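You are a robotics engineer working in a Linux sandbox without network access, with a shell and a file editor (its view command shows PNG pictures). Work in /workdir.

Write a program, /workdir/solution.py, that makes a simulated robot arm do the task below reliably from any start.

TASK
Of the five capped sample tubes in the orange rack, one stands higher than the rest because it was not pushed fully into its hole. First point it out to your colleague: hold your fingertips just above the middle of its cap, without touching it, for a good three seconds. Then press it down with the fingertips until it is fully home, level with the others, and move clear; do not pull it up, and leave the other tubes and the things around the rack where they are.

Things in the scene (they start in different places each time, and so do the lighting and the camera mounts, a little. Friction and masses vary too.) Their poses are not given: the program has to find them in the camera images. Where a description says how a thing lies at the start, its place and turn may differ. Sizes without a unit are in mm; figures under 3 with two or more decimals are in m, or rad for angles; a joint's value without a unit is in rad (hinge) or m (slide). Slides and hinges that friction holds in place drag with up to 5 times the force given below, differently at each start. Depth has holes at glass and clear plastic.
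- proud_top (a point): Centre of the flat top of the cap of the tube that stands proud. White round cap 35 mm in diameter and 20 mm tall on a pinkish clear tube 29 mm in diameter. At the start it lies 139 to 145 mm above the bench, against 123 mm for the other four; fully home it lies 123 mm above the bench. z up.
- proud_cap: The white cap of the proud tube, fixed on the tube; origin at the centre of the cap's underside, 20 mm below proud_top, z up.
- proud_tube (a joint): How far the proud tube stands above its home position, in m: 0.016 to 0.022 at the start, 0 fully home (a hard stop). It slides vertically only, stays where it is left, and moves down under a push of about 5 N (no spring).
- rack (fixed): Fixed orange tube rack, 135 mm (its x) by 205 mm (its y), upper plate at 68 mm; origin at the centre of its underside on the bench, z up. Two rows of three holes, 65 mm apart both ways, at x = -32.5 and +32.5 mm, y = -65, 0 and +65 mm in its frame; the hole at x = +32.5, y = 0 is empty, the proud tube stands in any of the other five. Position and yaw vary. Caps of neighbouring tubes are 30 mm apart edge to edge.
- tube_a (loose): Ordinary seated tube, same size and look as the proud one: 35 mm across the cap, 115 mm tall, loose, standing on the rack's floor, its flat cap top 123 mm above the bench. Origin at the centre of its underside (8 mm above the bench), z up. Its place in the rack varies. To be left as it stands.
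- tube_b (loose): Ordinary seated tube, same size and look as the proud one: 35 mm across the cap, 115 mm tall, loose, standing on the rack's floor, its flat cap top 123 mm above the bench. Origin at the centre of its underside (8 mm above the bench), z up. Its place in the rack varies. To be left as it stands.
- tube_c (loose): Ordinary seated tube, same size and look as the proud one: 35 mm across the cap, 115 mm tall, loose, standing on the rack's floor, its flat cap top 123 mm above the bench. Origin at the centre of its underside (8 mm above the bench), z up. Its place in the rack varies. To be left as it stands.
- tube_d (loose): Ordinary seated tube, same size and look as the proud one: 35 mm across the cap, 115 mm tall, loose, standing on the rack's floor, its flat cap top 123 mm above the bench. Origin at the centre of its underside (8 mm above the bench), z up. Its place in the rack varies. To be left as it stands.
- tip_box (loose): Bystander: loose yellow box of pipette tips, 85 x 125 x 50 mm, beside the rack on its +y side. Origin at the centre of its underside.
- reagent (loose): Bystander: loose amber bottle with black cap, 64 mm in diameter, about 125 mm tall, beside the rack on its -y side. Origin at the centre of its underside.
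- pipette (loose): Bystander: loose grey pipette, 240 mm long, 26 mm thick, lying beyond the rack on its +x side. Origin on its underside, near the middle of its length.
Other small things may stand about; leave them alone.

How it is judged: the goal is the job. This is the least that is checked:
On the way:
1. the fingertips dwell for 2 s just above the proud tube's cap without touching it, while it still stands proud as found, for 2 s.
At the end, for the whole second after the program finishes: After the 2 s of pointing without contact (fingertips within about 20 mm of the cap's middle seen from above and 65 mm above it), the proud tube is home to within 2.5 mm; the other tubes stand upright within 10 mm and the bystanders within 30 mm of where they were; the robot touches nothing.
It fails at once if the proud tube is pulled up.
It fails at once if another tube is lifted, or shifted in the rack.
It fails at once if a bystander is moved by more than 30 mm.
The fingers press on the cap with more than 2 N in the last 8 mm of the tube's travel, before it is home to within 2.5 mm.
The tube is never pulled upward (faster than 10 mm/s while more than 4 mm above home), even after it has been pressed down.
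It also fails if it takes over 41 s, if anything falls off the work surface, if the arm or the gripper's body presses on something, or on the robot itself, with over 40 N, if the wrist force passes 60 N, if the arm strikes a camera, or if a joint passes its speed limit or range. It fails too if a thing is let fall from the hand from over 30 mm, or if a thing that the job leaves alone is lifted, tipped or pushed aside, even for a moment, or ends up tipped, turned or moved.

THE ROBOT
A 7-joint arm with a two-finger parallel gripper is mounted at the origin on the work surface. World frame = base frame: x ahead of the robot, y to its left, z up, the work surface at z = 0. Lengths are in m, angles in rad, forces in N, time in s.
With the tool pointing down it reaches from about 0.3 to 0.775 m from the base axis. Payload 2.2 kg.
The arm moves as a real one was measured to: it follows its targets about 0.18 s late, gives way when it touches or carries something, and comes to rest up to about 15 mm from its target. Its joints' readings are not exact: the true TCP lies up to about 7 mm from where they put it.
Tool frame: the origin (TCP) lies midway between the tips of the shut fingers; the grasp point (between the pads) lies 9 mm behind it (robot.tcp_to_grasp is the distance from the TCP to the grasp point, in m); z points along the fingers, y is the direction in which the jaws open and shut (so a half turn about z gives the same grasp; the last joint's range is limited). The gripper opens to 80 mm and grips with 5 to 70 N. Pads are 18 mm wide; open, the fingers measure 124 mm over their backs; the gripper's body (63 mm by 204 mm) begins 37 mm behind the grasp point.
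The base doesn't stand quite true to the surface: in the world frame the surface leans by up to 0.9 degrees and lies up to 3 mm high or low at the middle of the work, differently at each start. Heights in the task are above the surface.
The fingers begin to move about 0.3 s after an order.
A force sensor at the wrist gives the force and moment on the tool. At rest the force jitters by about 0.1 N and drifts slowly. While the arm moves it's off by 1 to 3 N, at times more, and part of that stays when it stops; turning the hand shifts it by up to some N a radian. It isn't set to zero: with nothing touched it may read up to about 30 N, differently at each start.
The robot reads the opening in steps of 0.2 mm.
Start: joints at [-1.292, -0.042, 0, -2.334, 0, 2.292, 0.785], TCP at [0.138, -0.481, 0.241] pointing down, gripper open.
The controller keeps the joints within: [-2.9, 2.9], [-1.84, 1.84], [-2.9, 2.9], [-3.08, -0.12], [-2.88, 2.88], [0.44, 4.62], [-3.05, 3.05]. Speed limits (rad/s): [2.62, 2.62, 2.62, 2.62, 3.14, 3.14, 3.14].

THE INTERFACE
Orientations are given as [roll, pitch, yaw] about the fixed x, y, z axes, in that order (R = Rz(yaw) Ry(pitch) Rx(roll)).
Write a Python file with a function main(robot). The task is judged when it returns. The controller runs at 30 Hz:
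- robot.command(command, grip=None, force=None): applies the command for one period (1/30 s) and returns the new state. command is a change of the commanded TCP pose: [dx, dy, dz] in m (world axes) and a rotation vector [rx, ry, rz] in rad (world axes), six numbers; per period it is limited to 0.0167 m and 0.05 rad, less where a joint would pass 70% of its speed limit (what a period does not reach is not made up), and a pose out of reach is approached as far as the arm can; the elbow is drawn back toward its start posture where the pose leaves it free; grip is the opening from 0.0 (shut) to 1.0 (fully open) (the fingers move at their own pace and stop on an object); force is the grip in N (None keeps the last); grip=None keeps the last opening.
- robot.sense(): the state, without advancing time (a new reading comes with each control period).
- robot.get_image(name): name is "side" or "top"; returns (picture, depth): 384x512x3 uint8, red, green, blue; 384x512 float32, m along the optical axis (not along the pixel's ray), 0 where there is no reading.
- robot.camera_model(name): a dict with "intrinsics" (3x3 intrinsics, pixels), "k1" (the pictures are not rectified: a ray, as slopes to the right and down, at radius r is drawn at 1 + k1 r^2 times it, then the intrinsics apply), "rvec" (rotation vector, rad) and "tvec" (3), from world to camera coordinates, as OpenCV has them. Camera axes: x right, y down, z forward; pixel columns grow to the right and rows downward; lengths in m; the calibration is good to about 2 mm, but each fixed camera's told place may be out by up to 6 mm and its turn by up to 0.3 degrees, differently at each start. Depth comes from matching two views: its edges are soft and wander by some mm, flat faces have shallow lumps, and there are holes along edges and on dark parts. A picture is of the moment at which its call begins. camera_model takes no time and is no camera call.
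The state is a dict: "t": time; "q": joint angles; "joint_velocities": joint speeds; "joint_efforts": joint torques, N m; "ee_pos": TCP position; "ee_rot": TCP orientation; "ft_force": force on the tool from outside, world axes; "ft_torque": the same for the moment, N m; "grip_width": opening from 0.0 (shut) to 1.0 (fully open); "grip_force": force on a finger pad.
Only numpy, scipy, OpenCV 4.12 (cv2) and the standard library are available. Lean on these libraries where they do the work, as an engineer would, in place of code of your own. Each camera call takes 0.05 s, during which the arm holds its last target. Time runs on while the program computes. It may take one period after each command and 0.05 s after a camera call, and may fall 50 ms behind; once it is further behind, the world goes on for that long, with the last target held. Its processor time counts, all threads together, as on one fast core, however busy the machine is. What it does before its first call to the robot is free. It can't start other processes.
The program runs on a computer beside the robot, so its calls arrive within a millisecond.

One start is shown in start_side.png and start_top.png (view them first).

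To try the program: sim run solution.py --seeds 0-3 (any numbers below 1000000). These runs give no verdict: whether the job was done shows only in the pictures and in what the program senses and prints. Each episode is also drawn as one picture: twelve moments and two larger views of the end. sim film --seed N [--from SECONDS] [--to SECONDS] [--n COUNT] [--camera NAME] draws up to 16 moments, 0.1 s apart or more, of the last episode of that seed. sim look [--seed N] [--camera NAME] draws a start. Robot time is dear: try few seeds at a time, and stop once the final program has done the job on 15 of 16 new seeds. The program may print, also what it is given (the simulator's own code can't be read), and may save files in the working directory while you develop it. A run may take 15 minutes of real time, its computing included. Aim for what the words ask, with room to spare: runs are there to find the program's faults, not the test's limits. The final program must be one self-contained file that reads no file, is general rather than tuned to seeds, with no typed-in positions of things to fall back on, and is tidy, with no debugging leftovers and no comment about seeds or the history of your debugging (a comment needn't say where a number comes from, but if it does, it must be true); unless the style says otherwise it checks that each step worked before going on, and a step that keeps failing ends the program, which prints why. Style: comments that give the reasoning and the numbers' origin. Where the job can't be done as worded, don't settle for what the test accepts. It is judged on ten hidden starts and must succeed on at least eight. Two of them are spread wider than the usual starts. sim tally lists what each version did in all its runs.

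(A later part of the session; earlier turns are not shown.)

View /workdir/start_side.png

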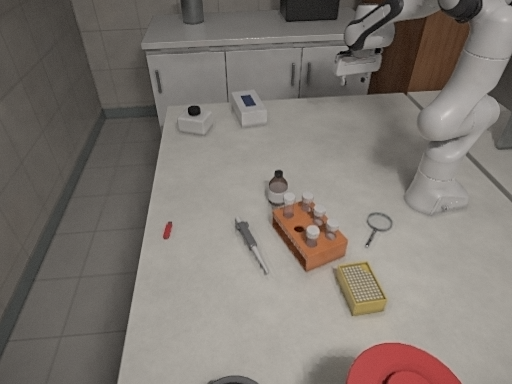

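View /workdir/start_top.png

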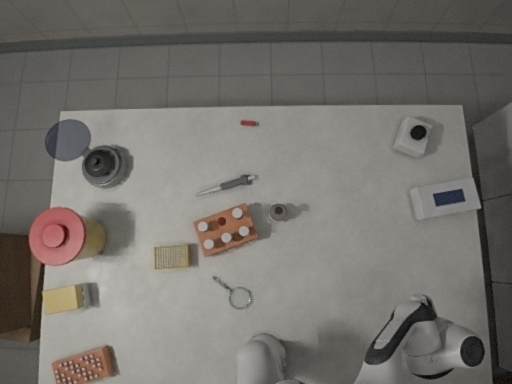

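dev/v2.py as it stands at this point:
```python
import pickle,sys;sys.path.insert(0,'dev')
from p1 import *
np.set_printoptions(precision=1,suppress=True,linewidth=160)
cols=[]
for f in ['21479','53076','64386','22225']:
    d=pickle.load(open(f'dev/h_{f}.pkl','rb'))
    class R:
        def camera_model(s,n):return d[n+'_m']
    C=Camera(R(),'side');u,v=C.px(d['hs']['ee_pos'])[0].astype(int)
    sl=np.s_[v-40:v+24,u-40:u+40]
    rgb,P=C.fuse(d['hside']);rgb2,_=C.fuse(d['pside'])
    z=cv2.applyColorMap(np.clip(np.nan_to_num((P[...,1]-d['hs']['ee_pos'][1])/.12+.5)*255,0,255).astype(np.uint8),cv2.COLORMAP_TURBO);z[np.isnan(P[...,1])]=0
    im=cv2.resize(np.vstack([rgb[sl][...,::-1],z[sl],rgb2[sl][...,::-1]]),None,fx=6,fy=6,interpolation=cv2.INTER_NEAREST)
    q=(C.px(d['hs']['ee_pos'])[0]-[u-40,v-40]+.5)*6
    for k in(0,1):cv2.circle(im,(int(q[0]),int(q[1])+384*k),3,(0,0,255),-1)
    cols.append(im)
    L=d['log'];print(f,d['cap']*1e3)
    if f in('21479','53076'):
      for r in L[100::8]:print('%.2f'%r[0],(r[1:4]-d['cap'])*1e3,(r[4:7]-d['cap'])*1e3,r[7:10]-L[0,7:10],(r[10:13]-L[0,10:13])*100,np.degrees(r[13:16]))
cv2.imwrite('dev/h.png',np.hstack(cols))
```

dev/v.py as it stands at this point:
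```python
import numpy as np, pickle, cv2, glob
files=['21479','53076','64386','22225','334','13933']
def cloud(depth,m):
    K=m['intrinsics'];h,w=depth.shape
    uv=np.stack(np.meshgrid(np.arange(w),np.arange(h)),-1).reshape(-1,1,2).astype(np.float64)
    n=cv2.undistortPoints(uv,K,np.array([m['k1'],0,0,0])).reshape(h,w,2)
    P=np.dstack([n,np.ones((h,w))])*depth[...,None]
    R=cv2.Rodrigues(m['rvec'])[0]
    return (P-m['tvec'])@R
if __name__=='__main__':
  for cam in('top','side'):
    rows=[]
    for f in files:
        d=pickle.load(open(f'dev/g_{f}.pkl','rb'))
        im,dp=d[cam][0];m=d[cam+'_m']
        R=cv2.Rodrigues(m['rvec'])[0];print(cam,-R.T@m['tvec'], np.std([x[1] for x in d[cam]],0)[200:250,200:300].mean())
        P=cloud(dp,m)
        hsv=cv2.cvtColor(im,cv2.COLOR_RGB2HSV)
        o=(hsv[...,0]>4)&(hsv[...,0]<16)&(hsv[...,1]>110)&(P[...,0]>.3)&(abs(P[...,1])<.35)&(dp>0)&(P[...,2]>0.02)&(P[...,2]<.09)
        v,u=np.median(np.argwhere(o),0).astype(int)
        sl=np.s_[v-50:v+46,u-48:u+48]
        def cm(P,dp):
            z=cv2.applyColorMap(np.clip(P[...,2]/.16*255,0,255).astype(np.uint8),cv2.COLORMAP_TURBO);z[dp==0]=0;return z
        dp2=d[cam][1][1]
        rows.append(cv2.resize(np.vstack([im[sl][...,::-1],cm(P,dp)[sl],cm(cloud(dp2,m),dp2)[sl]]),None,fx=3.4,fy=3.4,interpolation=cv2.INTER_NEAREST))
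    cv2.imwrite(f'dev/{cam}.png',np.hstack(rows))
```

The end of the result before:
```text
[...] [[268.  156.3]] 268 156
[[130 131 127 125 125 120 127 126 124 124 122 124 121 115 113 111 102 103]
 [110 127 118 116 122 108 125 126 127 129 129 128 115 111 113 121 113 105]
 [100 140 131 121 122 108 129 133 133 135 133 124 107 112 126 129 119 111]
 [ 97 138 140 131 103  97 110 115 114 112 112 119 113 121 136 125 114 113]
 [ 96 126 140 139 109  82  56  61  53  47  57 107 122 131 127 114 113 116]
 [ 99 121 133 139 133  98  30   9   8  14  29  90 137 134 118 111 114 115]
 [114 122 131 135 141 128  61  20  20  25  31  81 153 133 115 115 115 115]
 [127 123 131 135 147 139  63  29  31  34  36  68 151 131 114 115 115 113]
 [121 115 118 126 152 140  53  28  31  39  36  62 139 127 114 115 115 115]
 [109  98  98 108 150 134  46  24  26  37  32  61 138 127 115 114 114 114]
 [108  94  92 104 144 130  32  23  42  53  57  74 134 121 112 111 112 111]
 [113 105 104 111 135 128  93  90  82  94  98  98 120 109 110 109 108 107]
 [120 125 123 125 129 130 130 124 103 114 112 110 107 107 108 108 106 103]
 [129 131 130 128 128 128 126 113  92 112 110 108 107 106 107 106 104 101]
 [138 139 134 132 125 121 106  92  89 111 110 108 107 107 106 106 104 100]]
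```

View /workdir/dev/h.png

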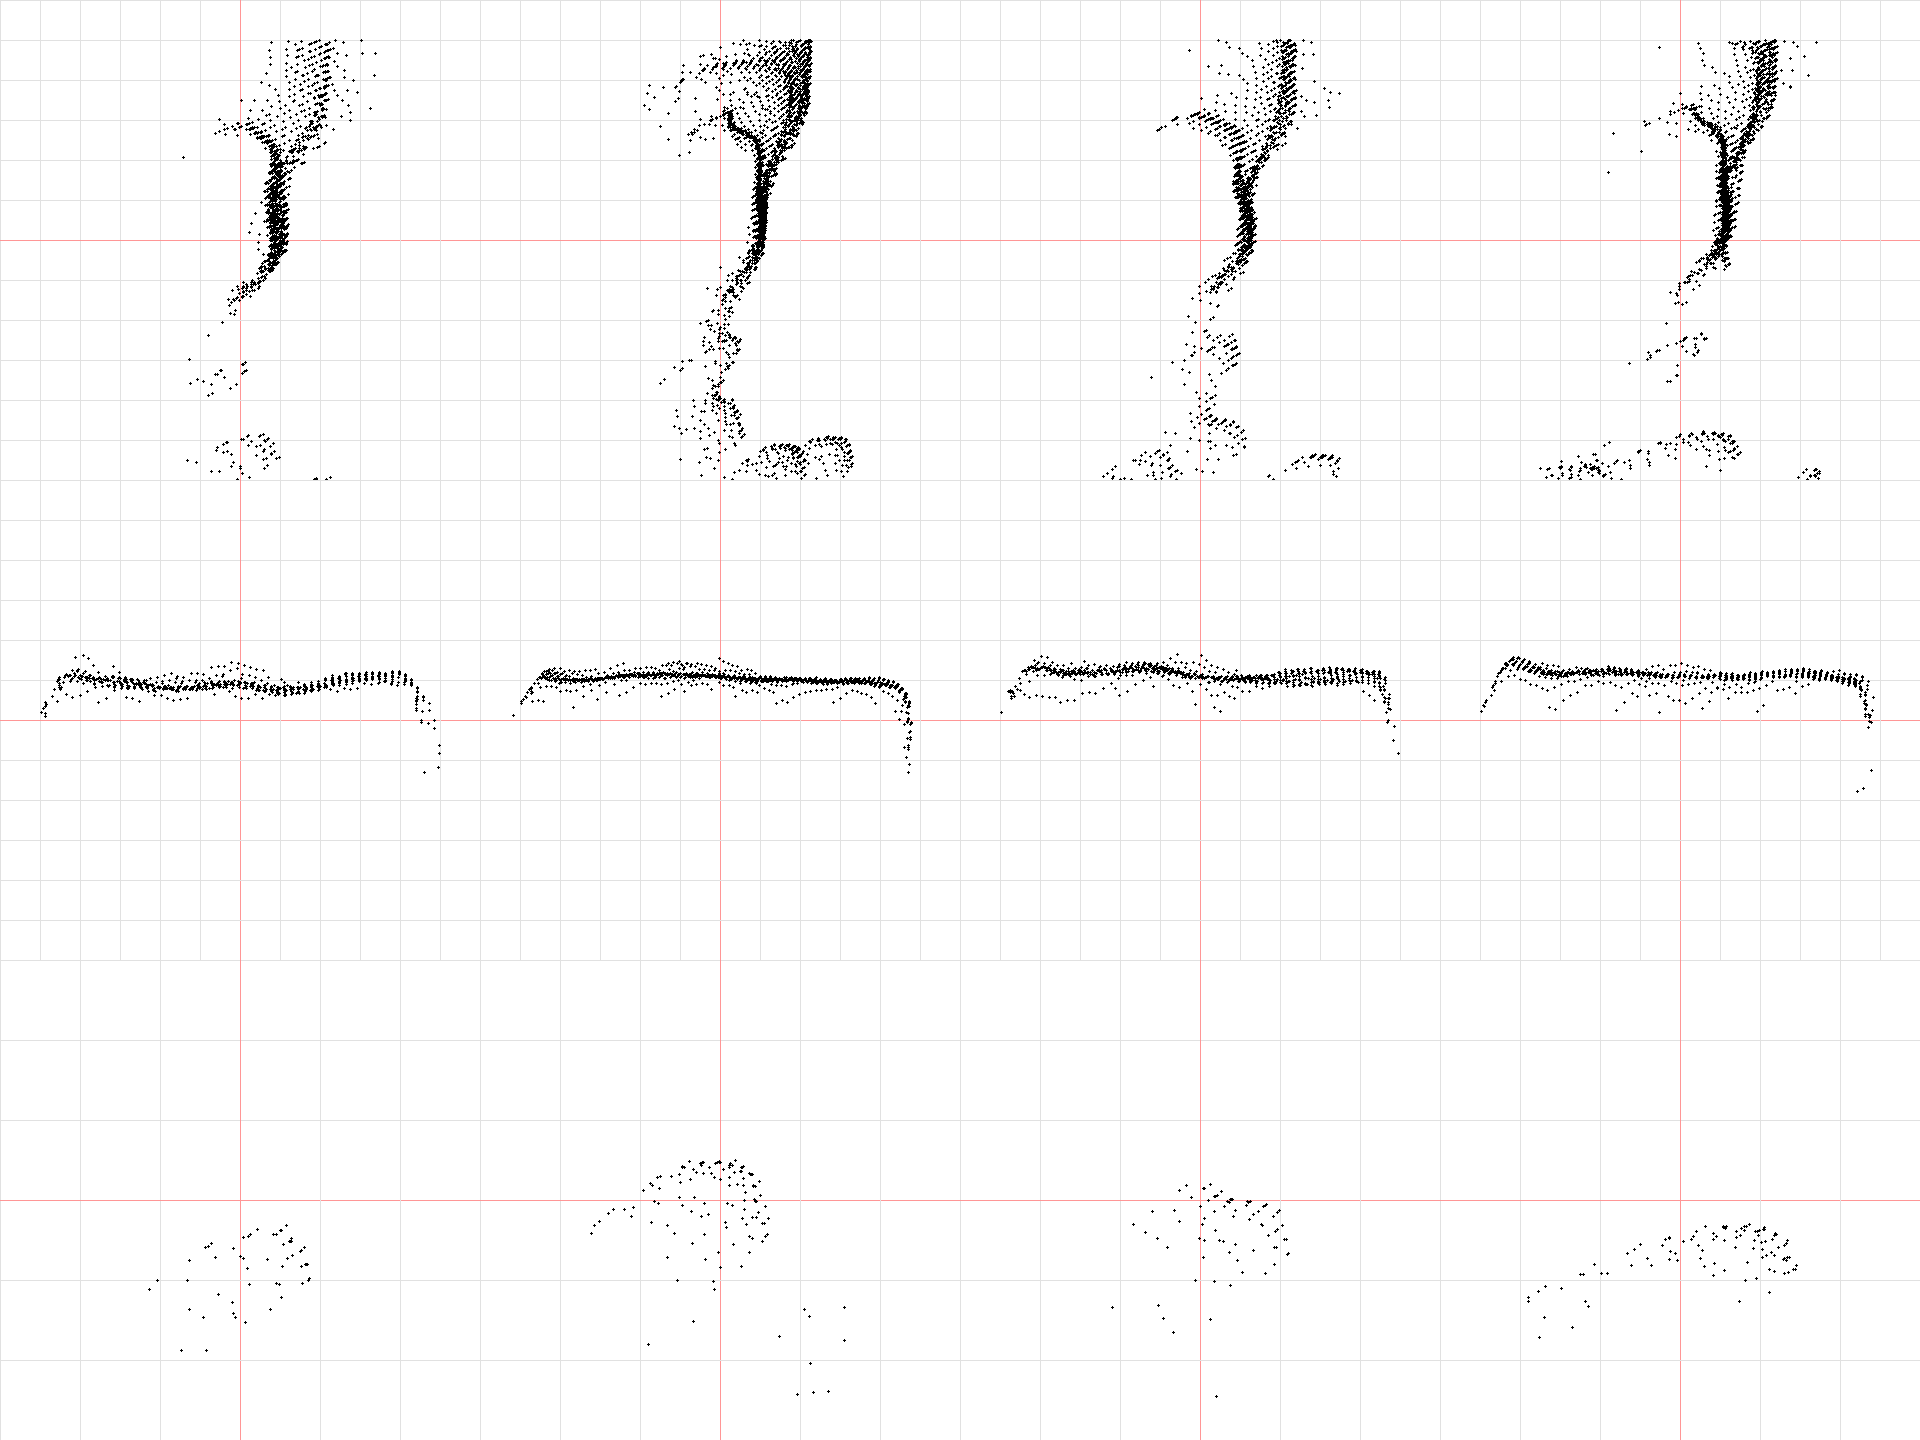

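```bash
cd /workdir; cat > solution.py <<'E'
"""Point at the tube that stands proud in the rack, then press it home.

The top camera tells which tube is proud. Its word alone is too coarse to aim by:
camera errors (6 mm, plus 0.3 degrees over 1.2 m) and joint errors (7 mm) can add
up to more than the cap's radius. So the side camera measures both the rack and
the fingertips, and in the difference of the two those errors drop out. The press
goes by feel, and the top camera checks the result.
"""
import itertools
from dataclasses import dataclass

import cv2
import numpy as np
from scipy import ndimage, optimize
from scipy.spatial.transform import Rotation

# From the task's description (m, s).
RATE = 30
TIME_LIMIT = 41.0
SEATED_TOP = 0.123
RISE_RANGE = (0.016, 0.022)
RACK_CORNERS = np.array(list(itertools.product((-0.0675, 0.0675), (-0.1025, 0.1025), (0.0, 0.068))))
FILLED_HOLES = np.array([-0.0325 - 0.065j, -0.0325, -0.0325 + 0.065j,
                         0.0325 - 0.065j, 0.0325 + 0.065j])  # x + iy in the rack's frame

# Measured in the side camera's pictures (m).
FACE_OFFSET = 0.020        # from the tool axis to the flat side of the gripper's body
PAD_PATCH_MM = (15, 21)    # width and height of the dark patch the shut pads make

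FRAMES = 8                 # depth noise is new in each frame, so a mean thins it
TRAVEL_Z = 0.26            # about twice the height of the bottle and the tubes
POINT_GAP = 0.015          # "just above", yet several times the error in height
POINT_TIME = 3.5           # "a good three seconds"
PRESS_SPEED = 0.015        # at about 1 N/mm of give, 0.18 s of lag overshoots by under 3 N
TOUCH_FORCE = 3.5          # above the sensor's 1 to 3 N error, below the tube's least drag, 5 N
SEAT_MARGIN = 10.0         # force on top of the sliding drag that shows the hard stop
MAX_FORCE = 33.0           # above the greatest drag (5 x 5 N), well below the wrist's 60 N
LEVEL_TOLERANCE = 0.005    # depth gives a cap's height to about 2 mm
UP = np.array([0.0, 0.0, 1.0])


class StepFailed(Exception):
    """A step's check did not pass; the message says why."""


def retry(step, tries=3):
    """Call step(attempt) until it passes its check; the last failure is passed on."""
    for attempt in range(tries - 1):
        try:
            return step(attempt)
        except StepFailed as why:
            print(f"Trying again: {why}")
    return step(tries - 1)


# ---------------------------------------------------------------- seeing

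class Camera:
    """A fixed camera. World points are as this camera's own calibration has them."""

    def __init__(self, robot, name):
        self.robot, self.name = robot, name
        model = robot.camera_model(name)
        self.rvec, self.tvec, self.intrinsics = (
            np.asarray(model[key], float) for key in ("rvec", "tvec", "intrinsics"))
        self.distortion = np.array([model["k1"], 0.0, 0.0, 0.0])
        to_camera = cv2.Rodrigues(self.rvec)[0]
        self.position = -to_camera.T @ self.tvec
        pixels = np.mgrid[:512, :384].T.reshape(-1, 1, 2).astype(np.float32)
        slopes = cv2.undistortPoints(pixels, self.intrinsics, self.distortion).reshape(384, 512, 2)
        self.rays = np.dstack([slopes, np.ones((384, 512))]) @ to_camera

    def look(self):
        """Mean picture, and a world point per pixel (NaN where depth is mostly missing)."""
        pictures, depths = zip(*(self.robot.get_image(self.name) for _ in range(FRAMES)))
        readings = np.count_nonzero(depths, axis=0)
        depth = np.where(readings > FRAMES / 2, np.sum(depths, axis=0) / np.maximum(readings, 1), np.nan)
        return np.mean(pictures, axis=0, dtype=np.float32), self.position + self.rays * depth[..., None]

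    def project(self, points):
        pixels, _ = cv2.projectPoints(points.reshape(-1, 3), self.rvec, self.tvec,
                                      self.intrinsics, self.distortion)
        return pixels.reshape(*points.shape[:-1], 2)


def sample(image, pixels):
    """Bilinear samples of a one-channel image at (column, row) positions."""
    return ndimage.map_coordinates(image, [pixels[..., 1], pixels[..., 0]], order=1, mode="nearest")


def fit_bench(cloud, centre, radius):
    """Plane z = ax + by + c of the bench within radius of centre, as (a, b, c)."""
    points = cloud[::3, ::3].reshape(-1, 3)
    points = points[np.linalg.norm(points[:, :2] - centre, axis=1) < radius]
    design = np.c_[points[:, :2], np.ones(len(points))]
    plane = np.zeros(3)
    # The first band covers the lean and the camera's error; the narrower ones shed flat clutter.
    for band in (0.03, 0.012, 0.006, 0.004):
        near = np.abs(design @ plane - points[:, 2]) < band
        if near.sum() < 200:
            raise StepFailed("too little of the bench is in view")
        plane = np.linalg.lstsq(design[near], points[near, 2], rcond=None)[0]
    return plane


@dataclass
class Rack:
    pose: np.ndarray     # x, y, yaw
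    heights: np.ndarray  # cap tops above the bench, in the order of FILLED_HOLES

    def rise(self, hole):
        """How far one cap stands above the others; depth's common bias drops out."""
        return self.heights[hole] - np.median(np.delete(self.heights, hole))


def find_rack(top):
    """Find five blobs at cap height that stand in the rack's pattern."""
    _, cloud = top.look()
    # Nothing matters beyond the arm's 0.775 m reach plus the rack's half length.
    plane = fit_bench(cloud, np.zeros(2), 0.88)
    height = cloud[..., 2] - cloud[..., :2] @ plane[:2] - plane[2]
    # From midway between the rack's plate and the seated caps to well over the proud one.
    labels, count = ndimage.label((height > 0.098) & (height < 0.165))
    places, heights = [], []
    for label, box in enumerate(ndimage.find_objects(labels), 1):
        blob = labels[box] == label
        if not 20 <= blob.sum() <= 200:  # a cap covers about 70 pixels
            continue
        xy = cloud[box][blob][:, :2] @ [1, 1j]
        # Depth edges are soft, so only the middle of the blob gives the height.
        middle = np.argsort(np.abs(xy - xy.mean()))[:len(xy) // 4]
        places.append(xy.mean())
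        heights.append(np.median(height[box][blob][middle]))
    places = np.array(places)

    # Each pair of blobs is tried as the two ends of the full row. The empty hole
    # makes the pattern one-sided, so the match is unique.
    best_miss, best = 0.010, None
    for first, last in itertools.permutations(places, 2):
        turn = np.exp(1j * np.angle((last - first) / 1j))
        gaps = np.abs(((first + last) / 2 + turn * (FILLED_HOLES - FILLED_HOLES[1]))[:, None] - places)
        if gaps.min(axis=1).max() < best_miss:
            best_miss, best = gaps.min(axis=1).max(), gaps.argmin(axis=1)
    if best is None:
        raise StepFailed("the top camera shows no five caps in the rack's pattern")
    caps = places[best]
    yaw = np.angle(np.vdot(FILLED_HOLES - FILLED_HOLES.mean(), caps - caps.mean()))
    origin = caps.mean() - np.exp(1j * yaw) * FILLED_HOLES.mean()
    return Rack(np.array([origin.real, origin.imag, yaw]), np.array(heights)[best])


def find_proud_tube(top):
    """The rack, and the hole whose cap clearly overtops all the others."""
    rack = find_rack(top)
    second, highest = np.argsort(rack.heights)[-2:]
    if rack.heights[highest] - rack.heights[second] < RISE_RANGE[0] / 2:
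        raise StepFailed(f"no cap stands out: heights {np.round(rack.heights * 1000)} mm")
    return rack, highest


def locate_cap(side, picture, cloud, rack, hole):
    """The middle of the proud cap's top as the side camera has it.

    Caps are blurs in this camera's depth, but the rack's orange outline is long and
    sharp, and the cap lies at a known place over it.
    """
    plane = fit_bench(cloud, rack.pose[:2], 0.30)
    lean = Rotation.from_rotvec([plane[1], -plane[0], 0.0]).as_matrix()
    red, green = picture[..., 0], picture[..., 1]
    # A ratio ignores shadows, and red against green ignores the yellow box.
    orange = ndimage.gaussian_filter(np.clip((red - green) / (red + green + 1), 0, 0.25) / 0.25, 0.7)
    along = np.linspace(0.1, 0.9, 20)[:, None, None]

    def to_world(pose, points):
        x, y, yaw = pose
        return points @ (lean @ cv2.Rodrigues(yaw * UP)[0]).T + [x, y, plane @ [x, y, 1]]

    def misfit(pose):
        """Orange 2 pixels outside the predicted outline less orange 2 pixels inside it."""
        outline = cv2.convexHull(side.project(to_world(pose, RACK_CORNERS)).astype(np.float32))[:, 0]
        edges = np.roll(outline, -1, axis=0) - outline
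        lengths = np.linalg.norm(edges, axis=1)
        outward = 2 * edges[:, ::-1] * [1, -1] / lengths[:, None]
        points = outline + along * edges
        step = sample(orange, points + outward) - sample(orange, points - outward)
        return np.average(step.mean(axis=0), weights=lengths)

    # Each camera may be out by some 12 mm, so search twice that around the top camera's answer.
    shifts = np.linspace(-0.024, 0.024, 13)
    start = min((rack.pose + [dx, dy, 0] for dx in shifts for dy in shifts), key=misfit)
    fit = optimize.minimize(misfit, start, method="Nelder-Mead", options={
        "initial_simplex": start + np.vstack([np.zeros(3), np.diag([0.003, 0.003, 0.03])]),
        "xatol": 2e-4})
    if fit.fun > -0.3:  # -1 is a perfect outline; tubes and the box hide parts of it
        raise StepFailed("the side camera shows no orange rack where the caps are")
    top = SEATED_TOP + np.clip(rack.rise(hole), *RISE_RANGE)
    return to_world(fit.x, np.array([FILLED_HOLES[hole].real, FILLED_HOLES[hole].imag, top]))


def pad_window(side, picture, centre, step_mm=1):
    """A 100 mm square around centre, facing the camera: its points, and at each the
    mean brightness over a patch the size of the pads."""
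    ray = centre - side.position
    right = np.cross(ray, UP)
    down = np.cross(ray, right)
    ticks = np.arange(-50, 51, step_mm) / 1000
    points = (centre + ticks[None, :, None] * right / np.linalg.norm(right)
              + ticks[:, None, None] * down / np.linalg.norm(down))
    grey = sample(picture[..., 1], side.project(points))
    patch = cv2.blur(grey, tuple(size // step_mm for size in PAD_PATCH_MM))
    # The inner 60 mm covers the camera's and the joints' errors together.
    inner = np.abs(ticks) <= 0.030
    return points[inner][:, inner], patch[inner][:, inner]


def tool_yaw(side, point):
    """The yaw that turns the gripper's flat side to the camera, as far as the last joint allows.

    With the tool down that joint stands at about 0.785 + azimuth - yaw, so a lead of
    1.95 keeps it 0.3 inside its limit of 3.05.
    """
    ray = point - side.position
    return max(np.arctan2(ray[1], ray[0]), np.arctan2(point[1], point[0]) - 1.95)


def sighting_spots(side, picture, cap):
    """Places near the cap where the side camera will see the pads well, best first."""
    spots = []
    for offset in itertools.product((-0.10, -0.05, 0.0, 0.05), np.linspace(-0.35, 0.05, 9), (0.07, 0.12)):
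        spot = cap + offset
        ray = spot - side.position
        # The body, 37 mm above the pads, hides them from a steep or slanting view.
        steep = np.arctan2(-ray[2], np.hypot(ray[0], ray[1])) > np.radians(42)
        slanting = tool_yaw(side, spot) - np.arctan2(ray[1], ray[0]) > 0.25
        if steep or slanting or not 0.35 < np.hypot(spot[0], spot[1]) < 0.72:
            continue
        # Anything dark behind them, such as the bottle, could be taken for the pads.
        _, background = pad_window(side, picture, spot, step_mm=3)
        cluttered = background.min() < 0.7 * np.percentile(background, 90)
        spots.append((cluttered, np.linalg.norm(offset), spot))
    if not spots:
        raise StepFailed("the side camera has no good view of any place near the cap")
    return [spot for _, _, spot in sorted(spots, key=lambda entry: entry[:2])]


def measure_tool_offset(side, state, tcp_to_grasp):
    """Where the side camera sees the fingers, less where the joints put them.

    The dark pads give the direction from the camera. They are too small to have a
    good depth, so the distance comes from the flat side of the gripper's body.
    """
    picture, cloud = side.look()
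    axes = Rotation.from_euler("xyz", state["ee_rot"]).as_matrix()
    pads = state["ee_pos"] - tcp_to_grasp * axes[:, 2]

    points, patch = pad_window(side, picture, pads)
    darkest = np.unravel_index(patch.argmin(), patch.shape)
    at_border = min(darkest) == 0 or max(darkest) == len(patch) - 1
    if at_border or patch.min() > 0.6 * np.median(patch):  # the pads show at about 0.3
        raise StepFailed("the side camera does not show the finger pads")

    # The flat side runs from about 50 to 105 mm behind the TCP and is 204 mm long.
    x, y, z = ((cloud.reshape(-1, 3) - state["ee_pos"]) @ axes).T
    face = x[(np.abs(x + FACE_OFFSET) < 0.025) & (np.abs(y) < 0.075) & (np.abs(z + 0.075) < 0.015)]
    if len(face) < 50:
        raise StepFailed("the side camera does not show the gripper's body")

    ray = points[darkest] - side.position
    reach = (np.median(face) + FACE_OFFSET + (pads - side.position) @ axes[:, 0]) / (ray @ axes[:, 0])
    offset = side.position + reach * ray - pads
    if np.linalg.norm(offset) > 0.028:  # more than all the stated errors together
        raise StepFailed(f"the fingers seem {np.round(offset * 1000)} mm from where the joints put them")
    return offset


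# ---------------------------------------------------------------- moving

class Arm:
    """Moves the TCP with the tool pointing down, in the coordinates the joints report."""

    def __init__(self, robot):
        self.robot = robot
        # Shut fingers make one flat tip, about half as wide as the cap.
        self.state = robot.command(np.zeros(6), grip=0.0, force=20.0)
        self.target = self.position.copy()
        self.yaw = self.state["ee_rot"][2]

    @property
    def position(self):
        return np.asarray(self.state["ee_pos"])

    def step(self, move=(0.0, 0.0, 0.0), turn=0.0):
        self.state = self.robot.command(np.r_[move, 0.0, 0.0, turn])
        self.target = self.target + move
        self.yaw += turn

    def resting_force(self):
        """The sensor's mean reading over 0.3 s of standing still."""
        readings = []
        for _ in range(9):
            self.step()
            readings.append(self.state["ft_force"])
        return np.mean(readings, axis=0)

    def glide(self, goal, yaw=None):
        """A minimum-jerk move of the target, in an arc about the base so as to stay in reach."""
        def polar(point, heading):
            return np.array([np.hypot(point[0], point[1]), np.arctan2(point[1], point[0]), point[2], heading])

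        start, end = polar(self.target, self.yaw), polar(goal, self.yaw if yaw is None else yaw)
        # Peaks stay under 0.5 m/s and 1.5 rad/s, past which the controller drops part of a command.
        span = np.abs(end - start)
        seconds = 0.8 + max(np.linalg.norm(goal - self.target) / 0.3, span[1] / 0.7, span[3] / 0.8)
        for u in np.linspace(0, 1, int(seconds * RATE) + 1)[1:]:
            radius, azimuth, z, heading = start + (end - start) * u ** 3 * (10 - 15 * u + 6 * u * u)
            point = np.array([radius * np.cos(azimuth), radius * np.sin(azimuth), z])
            self.step(point - self.target, heading - self.yaw)

    def correction(self, goal):
        """One period's share of the error: the arm rests up to 15 mm from its target.
        The 0.55 s time constant is three times the arm's lag, so it does not ring."""
        return np.clip(0.06 * (goal - self.position), -0.001, 0.001)

    def wait(self, seconds):
        for _ in range(round(seconds * RATE)):
            self.step()

    def settle(self, goal):
        """Bring the TCP itself, not just the target, to goal."""
        self.wait(0.3)
        for _ in range(3 * RATE):
            if np.linalg.norm(goal - self.position) < 0.0012:
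                return
            self.step(self.correction(goal))
        if np.linalg.norm(goal - self.position) > 0.004:
            raise StepFailed(f"the arm rests {np.round((self.position - goal) * 1000)} mm from its goal")

    def rise(self):
        self.glide(np.r_[self.target[:2], TRAVEL_Z])


# ---------------------------------------------------------------- the job

def sight_fingers(arm, side, spot):
    """Show the fingers to the side camera; returns their offset from the joints' reading."""
    arm.glide(spot, tool_yaw(side, spot))
    arm.wait(0.7)  # the arm must be at rest for all the frames
    if arm.state["grip_width"] > 0.03:
        raise StepFailed("the fingers did not shut")
    return measure_tool_offset(side, arm.state, arm.robot.tcp_to_grasp)


def hover(arm, side, cap):
    """Bring the fingertips POINT_GAP above the cap, centring first at a safe height."""
    above = cap + 0.045 * UP
    arm.glide(above, tool_yaw(side, cap))
    arm.settle(above)
    free = arm.resting_force()
    goal = cap + POINT_GAP * UP
    arm.glide(arm.target + goal - above)
    arm.settle(goal)
    if (arm.resting_force() - free)[2] > TOUCH_FORCE:
        raise StepFailed("the fingertips touch something where they should hover")


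def point(arm, cap):
    """Hold the fingertips over the cap for POINT_TIME on end, steady and touching nothing."""
    goal = cap + POINT_GAP * UP
    free = arm.resting_force()
    for _ in range(round(POINT_TIME * RATE)):
        arm.step(arm.correction(goal) / 3)  # just enough to counter the joints' creep
        if (arm.state["ft_force"] - free)[2] > TOUCH_FORCE:
            raise StepFailed("the fingertips touched something while pointing")
        if np.linalg.norm(arm.position - goal) > 0.005:
            raise StepFailed("the fingertips strayed while pointing")


def press(arm, cap):
    """Push straight down until the tube meets its stop, then let go the way we came."""
    free = arm.resting_force()
    start = arm.target.copy()
    touch_z = drag = None
    limit = MAX_FORCE
    try:
        # 8 s is 120 mm of target travel: gap, stroke and the arm's give at MAX_FORCE need about 90.
        for _ in range(8 * RATE):
            force = arm.state["ft_force"] - free
            z = arm.position[2]
            if force[2] > limit:
                break
            if np.linalg.norm(force[:2]) > 20.0:
                raise StepFailed("the fingers are caught on something sideways")
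            if touch_z is None and force[2] > TOUCH_FORCE:
                touch_z = z
            if touch_z is None and z < cap[2] - 0.012:
                raise StepFailed("the fingertips did not meet the cap")
            if z < cap[2] - RISE_RANGE[1] - 0.010:
                raise StepFailed("the fingertips went below the seated caps without meeting a stop")
            # Half way down the shortest stroke the tube slides, so the force is its drag.
            if touch_z is not None and drag is None and touch_z - z > RISE_RANGE[0] / 2:
                drag = force[2]
                limit = min(drag + SEAT_MARGIN, MAX_FORCE)
            # The arm gives way askew, which loads the cap sideways by a third of the push.
            # Once in touch, yield to that load (1.5 mm/s per N) so that the tips don't skid.
            sideways = arm.correction(cap)[:2] if touch_z is None else 5e-5 * force[:2]
            arm.step(np.r_[sideways, -PRESS_SPEED / RATE])
        else:
            raise StepFailed("the force never rose as it does at the stop")

        arm.wait(0.3)
        before = arm.position[2]
        force = arm.resting_force() - free
        stroke = (before if touch_z is None else touch_z) - arm.position[2]
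        print(f"Pressed the tube {stroke * 1000:.1f} mm down, ending at {force[2]:.0f} N.")
        if stroke < RISE_RANGE[0] - 0.003 or before - arm.position[2] > 0.0005:
            raise StepFailed("the tube did not come to a firm stop at the end of its stroke")
    finally:
        arm.glide(start + 0.01 * UP)


def do_job(robot, arm):
    top, side = Camera(robot, "top"), Camera(robot, "side")
    park = np.r_[arm.target[:2], TRAVEL_Z], arm.yaw  # out of both cameras' way

    def survey(_):
        rack, hole = find_proud_tube(top)
        picture, cloud = side.look()
        cap = locate_cap(side, picture, cloud, rack, hole)
        return rack, hole, cap, sighting_spots(side, picture, cap)

    rack, hole, seen_cap, spots = retry(survey)
    print(f"The proud tube is at {np.round(seen_cap[:2], 3)} m and stands {rack.rise(hole) * 1000:.0f} mm high.")

    cap = seen_cap - retry(lambda attempt: sight_fingers(arm, side, spots[attempt % len(spots)]))
    hover(arm, side, cap)
    retry(lambda _: point(arm, cap), tries=2)
    print(f"Pointed at it for {POINT_TIME} s.")
    press(arm, cap)
    arm.rise()
    arm.glide(*park)
    arm.wait(0.3)

    def check_level(_):
        rise = find_rack(top).rise(hole)
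        if abs(rise) > LEVEL_TOLERANCE:
            raise StepFailed(f"the cap stands {rise * 1000:.1f} mm above the others after the press")
        return rise

    print(f"Done: the cap is level with the others (seen at {retry(check_level) * 1000:+.1f} mm).")


def main(robot):
    arm = Arm(robot)
    try:
        do_job(robot, arm)
    except StepFailed as why:
        print(f"Stopped: {why}.")
        arm.rise()
E
cat > dev/off.py <<'E'
import pickle,sys,time;sys.path.insert(0,'.')
import solution as S, numpy as np, cv2
np.set_printoptions(precision=1,suppress=True,linewidth=200)
om=S.optimize.minimize
def mm(*a,**k):
    r=om(*a,**k);print('  fit',round(r.fun,2),r.nfev);mm.x=r.x;return r
S.optimize.minimize=mm
for f in ['21479','53076','64386','22225','334','13933']:
    try:d=pickle.load(open(f'dev/h_{f}.pkl','rb'))
    except: d=pickle.load(open(f'dev/g_{f}.pkl','rb'))
    class R:
        pre='';i=0
        def camera_model(s,n):return d[n+'_m']
        def get_image(s,n):s.i+=1;l=d[s.pre+n];return l[s.i%len(l)]
    r=R();t=time.process_time();top,side=S.Camera(r,'top'),S.Camera(r,'side')
    rack,h=S.find_proud_tube(top);pic,cl=side.look();cap=S.locate_cap(side,pic,cl,rack,h);sp=S.sighting_spots(side,pic,cap)
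    print(f,h,rack.heights*1e3,'pose diff',(mm.x-rack.pose)*1e3,'cap',cap*1e3,'spot',(sp[0]-cap)*1e3,len(sp),time.process_time()-t)
    if 'hs' in d:
        r.pre='h';o=S.measure_tool_offset(side,d['hs'],.009);c=cap-o
        print('  off',o*1e3,'cap-old',(c-d['cap'])*1e3,'home z err',1e3*(d['ps']['ee_pos'][2]-(c[2]-np.clip(rack.rise(h),.016,.022))))
E
python3 dev/off.py
```

```text
  fit -0.53 57
21479 3 [123.4 121.7 120.5 142.3 124. ] pose diff [-1.1 -2.5 13.2] cap [ 507.8 -195.2  136.7] spot [ 0.  0. 70.] 66 0.2133798199999999
  off [ -2.4  -2.3 -11.3] cap-old [ 3.8 -2.1  4.5] home z err -2.0175273510348033
  fit -0.51 63
53076 0 [141.9 122.6 122.2 121.6 121.8] pose diff [ 1.9 -6.5 -2.4] cap [494.2 189.8 144.2] spot [  0. -50.  70.] 53 0.34172074799999996
  off [-5.4 -0.5 -4.8] cap-old [10.6 -4.7 15. ] home z err -2.963066631137629
  fit -0.56 61
64386 0 [142.3 122.5 121.8 122.8 122.6] pose diff [1.6 3.4 8.1] cap [464.1 -76.1 138. ] spot [  0. -50.  70.] 72 0.33926585900000017
  off [ 1.   4.4 -6.7] cap-old [ 1.  -3.7  7.6] home z err -1.8904403109692436
  fit -0.51 61
22225 1 [122.3 144.4 121.2 119.1 121.8] pose diff [4.6 6.2 0.3] cap [532.7 -17.6 142.6] spot [ 0.  0. 70.] 72 0.36294618000000023
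  off [-0.6  2.7 -3.1] cap-old [2.6 3.4 0.7] home z err -2.221415438245028
  fit -0.46 63
334 1 [122.1 140.  122.8 122.  120. ] pose diff [ 2.1 -4.6  8. ] cap [547.6 -16.6 139.7] spot [50.  0. 70.] 72 0.4318300129999999
  fit -0.6 71
13933 0 [141.8 123.2 120.7 122.2 121. ] pose diff [  4.6   2.1 -11.6] cap [599.   67.2 143.3] spot [50.  0. 70.] 69 0.2223249319999998
```

```bash
cd /workdir; sed -i 's/if fit.fun > -0.3:  # .*/if fit.fun > -0.2:  # the rack scores about -0.5, bare bench 0/' solution.py
cat > dev/tail.py <<'E'

import pickle
_main,_point,_press,_mto=main,point,press,measure_tool_offset
D={'log':[]}
def point(arm,cap):
    D['cap']=cap;D['t_point']=arm.state['t'];_point(arm,cap);D['t_pend']=arm.state['t']
    D['pi']=arm.robot.get_image('side')[0];D['ps']=arm.state
def measure_tool_offset(side,state,g):
    D['si']=side.robot.get_image('side')[0];D['ss']=state;D['px']=side.project(state['ee_pos']);D['side']=side.project
    o=_mto(side,state,g);print('offset',np.round(o*1e3,1),'q7',state['q'][6]);D['o']=o;return o
_step=Arm.step
def step(self,*a,**k):
    _step(self,*a,**k);s=self.state;D['log'].append(np.r_[s['t'],self.target,s['ee_pos'],s['ft_force'],s['q']])
Arm.step=step
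_rf=Arm.resting_force
def rf(self):
    f=_rf(self)
    if 'pi' in D: D['qi']=self.robot.get_image('side')[0]
    return f
Arm.resting_force=rf
def main(robot):
    _main(robot);D['cpx']=D.pop('side')(D['cap']+D['o']);D['log']=np.array(D['log'])
    pickle.dump(D,open('/workdir/dev/r_%.4f.pkl'%D['cap'][1],'wb'))
E
cat solution.py dev/tail.py > dev/t2.py; sim run dev/t2.py --seeds 1,4,5,6
cat > dev/v4.py <<'E'
import pickle,glob,numpy as np,cv2,sys
np.set_printoptions(precision=1,suppress=True,linewidth=200)
cols=[]
for k,f in enumerate(sorted(glob.glob('dev/r_*.pkl'))):
    D=pickle.load(open(f,'rb'));L=D['log'];c=D['cap']
    def crop(im,p):
        u,v=np.round(p).astype(int);return cv2.resize(im[v-28:v+20,u-30:u+30,::-1],None,fx=7,fy=7,interpolation=cv2.INTER_CUBIC)
    cols.append(np.vstack([crop(D['si'],D['px']),crop(D['pi'],D['cpx']),crop(D['qi'],D['cpx'])]))
    m=(L[:,0]>D['t_point'])&(L[:,0]<D['t_pend']);f0=L[m,7:10].mean(0)
    i=np.argmax((L[:,0]>D['t_pend'])&(L[:,9]-f0[2]>3.5))
    print(f,D['t_point'],'hover',(L[m,4:7]-c).min(0)*1e3,(L[m,4:7]-c).max(0)*1e3,'min z before',(L[L[:,0]<D['t_pend'],6].min()-c[2])*1e3,'touch',(L[i,4:7]-c)*1e3,'q7max',L[:,-1].max())
    if k==0:
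        for r in L[i-20:i+170:6]:print('%.2f'%r[0],(r[1:4]-c)*1e3,(r[4:7]-c)*1e3,r[7:10]-f0)
cv2.imwrite('dev/h.png',np.hstack(cols))
E
python3 dev/v4.py
```

View /workdir/dev/h.png

```text
seed 1: ran (29.03 s)
  peaks (forces smoothed over 0.04 s; joint_speed as a share of its limit): {'wrist_N': 23.31, 'joint_speed': 0.37}
  printed:
    The proud tube is at [0.494 0.19 ] m and stands 20 mm high.
    offset [-4.2 -0.  -4.9] q7 2.728253218700061
    Pointed at it for 3.5 s.
    Pressed the tube 19.2 mm down, ending at 23 N.
    Done: the cap is level with the others (seen at +1.9 mm).
seed 4: ran (26.13 s)
  peaks (forces smoothed over 0.04 s; joint_speed as a share of its limit): {'wrist_N': 17.6, 'joint_speed': 0.35}
  printed:
    The proud tube is at [ 0.548 -0.017] m and stands 17 mm high.
    offset [-2.  -0.4 -9. ] q7 2.4585812430913423
    Pointed at it for 3.5 s.
    Pressed the tube 19.2 mm down, ending at 17 N.
    Done: the cap is level with the others (seen at -1.3 mm).
seed 5: ran (27.37 s, 0.07 s of it while the program computed)
  peaks (forces smoothed over 0.04 s; joint_speed as a share of its limit): {'wrist_N': 18.34, 'joint_speed': 0.34}
  printed:
    The proud tube is at [0.599 0.067] m and stands 20 mm high.
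    offset [ 0.1  2.  -4.9] q7 2.5564871115412777
    Pointed at it for 3.5 s.
    Pressed the tube 20.8 mm down, ending at 18 N.
    Done: the cap is level with the others (seen at +0.8 mm).
seed 6: ran (23.28 s, 0.05 s of it while the program computed)
  peaks (forces smoothed over 0.04 s; joint_speed as a share of its limit): {'wrist_N': 25.29, 'joint_speed': 0.39}
  printed:
    The proud tube is at [ 0.406 -0.128] m and stands 20 mm high.
    offset [-2.9  0.9 -4.6] q7 2.2211744618466387
    Pointed at it for 3.5 s.
    Pressed the tube 21.6 mm down, ending at 24 N.
    Done: the cap is level with the others (seen at -2.5 mm).
seed 1 drawn, picture: /workdir/pics/film_14_1.png
seed 4 drawn, picture: /workdir/pics/film_14_4.png
seed 5 drawn, picture: /workdir/pics/film_14_5.png
seed 6 drawn, picture: /workdir/pics/film_14_6.png
4 run
dev/r_-0.0163.pkl 10.6833 hover [-0.3  0.1 14.6] [ 0.1  0.2 14.9] min z before 14.592858639414702 touch [0.6 0.1 0.1] q7max 2.4781492558486655
15.45 [8.5 1.2 4.1] [-0.2  0.1  9.8] [0.  0.  0.3]
15.65 [8.5 1.2 1.1] [0.  0.1 6.6] [ 0.1 -0.1  0. ]
15.85 [ 8.5  1.2 -1.9] [0.3 0.1 3.7] [-0.  -0.2  0.2]
16.05 [ 8.3  1.2 -4.9] [0.5 0.1 0.8] [-0.2 -0.2 -0.2]
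16.25 [ 8.   1.1 -7.9] [0.7 0.1 0.1] [-1.5 -0.1  2.4]
16.45 [  7.4   1.1 -10.9] [0.7 0.1 0. ] [-2.1 -0.   4.1]
16.65 [  6.7   1.1 -13.9] [ 0.7  0.  -0. ] [-3.   0.   5.7]
16.85 [  5.7   1.  -16.9] [ 0.7  0.1 -1.1] [-3.2  0.1  6. ]
17.05 [  4.7   1.  -19.9] [ 0.7  0.1 -4. ] [-3.   0.3  6.1]
17.25 [  3.7   1.1 -22.9] [ 0.7  0.1 -7.2] [-3.2 -0.2  6. ]
17.45 [  2.7   1.1 -25.9] [  0.7   0.1 -10.1] [-3.1  0.   5.7]
17.65 [  1.8   1.1 -28.9] [  0.7   0.2 -13. ] [-2.6 -0.   5.9]
17.85 [  1.1   1.1 -31.9] [  0.6   0.2 -15.8] [-2.4  0.1  6.1]
18.05 [  0.4   1.1 -34.9] [  0.6   0.3 -18.7] [-2.  -0.1  6.2]
18.25 [ -0.7   1.1 -37.9] [  0.6   0.3 -19. ] [-4.2 -0.  10.8]
18.45 [ -2.1   1.1 -40.9] [  0.6   0.3 -19.1] [-5.7  0.1 15. ]
18.65 [ -3.    1.1 -42.4] [  0.6   0.3 -19.1] [-5.7  0.  16.7]
18.85 [ -3.    1.1 -42.4] [  0.6   0.3 -19.1] [-5.7  0.1 16.7]
19.05 [ -3.    1.1 -42.4] [  0.6   0.3 -19.1] [-5.6  0.  16.7]
19.30 [ -2.9   1.1 -41.8] [  0.6   0.3 -19.1] [-5.7  0.1 16.6]
19.50 [ -1.2   1.1 -31.8] [  0.6   0.3 -19. ] [-5.   0.1 13.3]
19.70 [ 2.6  1.2 -9.9] [  0.7   0.3 -18.7] [-2.5 -0.2  2.6]
19.90 [ 6.5  1.3 12. ] [  2.1   0.1 -13.2] [ 0.2 -0.3 -0.7]
20.10 [ 8.2  1.3 22. ] [ 5.9 -0.2  6.7] [ 0.4 -0.2  0.2]
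20.30 [ 8.3  1.3 23.2] [ 7.  -0.  19.3] [ 0.1 -0.4  0.5]
20.50 [ 8.3  1.3 35. ] [ 6.6  0.  20.2] [-0.  -0.2 -0.4]
20.70 [ 8.3  1.3 62. ] [ 7.5 -0.2 30.2] [-0.  -0.4 -1.1]
20.90 [ 8.3  1.3 91.7] [ 8.9 -0.7 58.3] [-0.1 -0.5 -0.5]
21.10 [  8.3   1.3 109.2] [ 8.6 -0.8 90.1] [-0.3  0.   0.5]
21.30 [  8.3   1.3 111.9] [  7.5  -0.6 107.4] [ 0.1 -0.   0.6]
21.50 [  7.9  -2.  111.9] [  7.   -0.7 108.9] [-0.   0.2 -0.4]
21.70 [  5.9 -17.8 111.9] [  6.7  -4.3 108.9] [ 0.   0.2 -0. ]
dev/r_-0.1291.pkl 7.9667 hover [ 0.2 -0.  13.9] [ 0.3  0.2 14. ] min z before 13.789490882722744 touch [ 0.2 -0.1  1.3] q7max 2.283836040855113
dev/r_0.0654.pkl 11.05 hover [-0.2  0.  14.6] [ 0.1  0.1 14.8] min z before 14.597313778455662 touch [ 0.6  0.2 -1.8] q7max 2.586766573724361
dev/r_0.1897.pkl 11.8833 hover [ 0.1 -0.3 14.7] [ 0.5 -0.1 15. ] min z before 13.178077351352236 touch [-1.6 -0.5 -3.2] q7max 2.749604588541365
```

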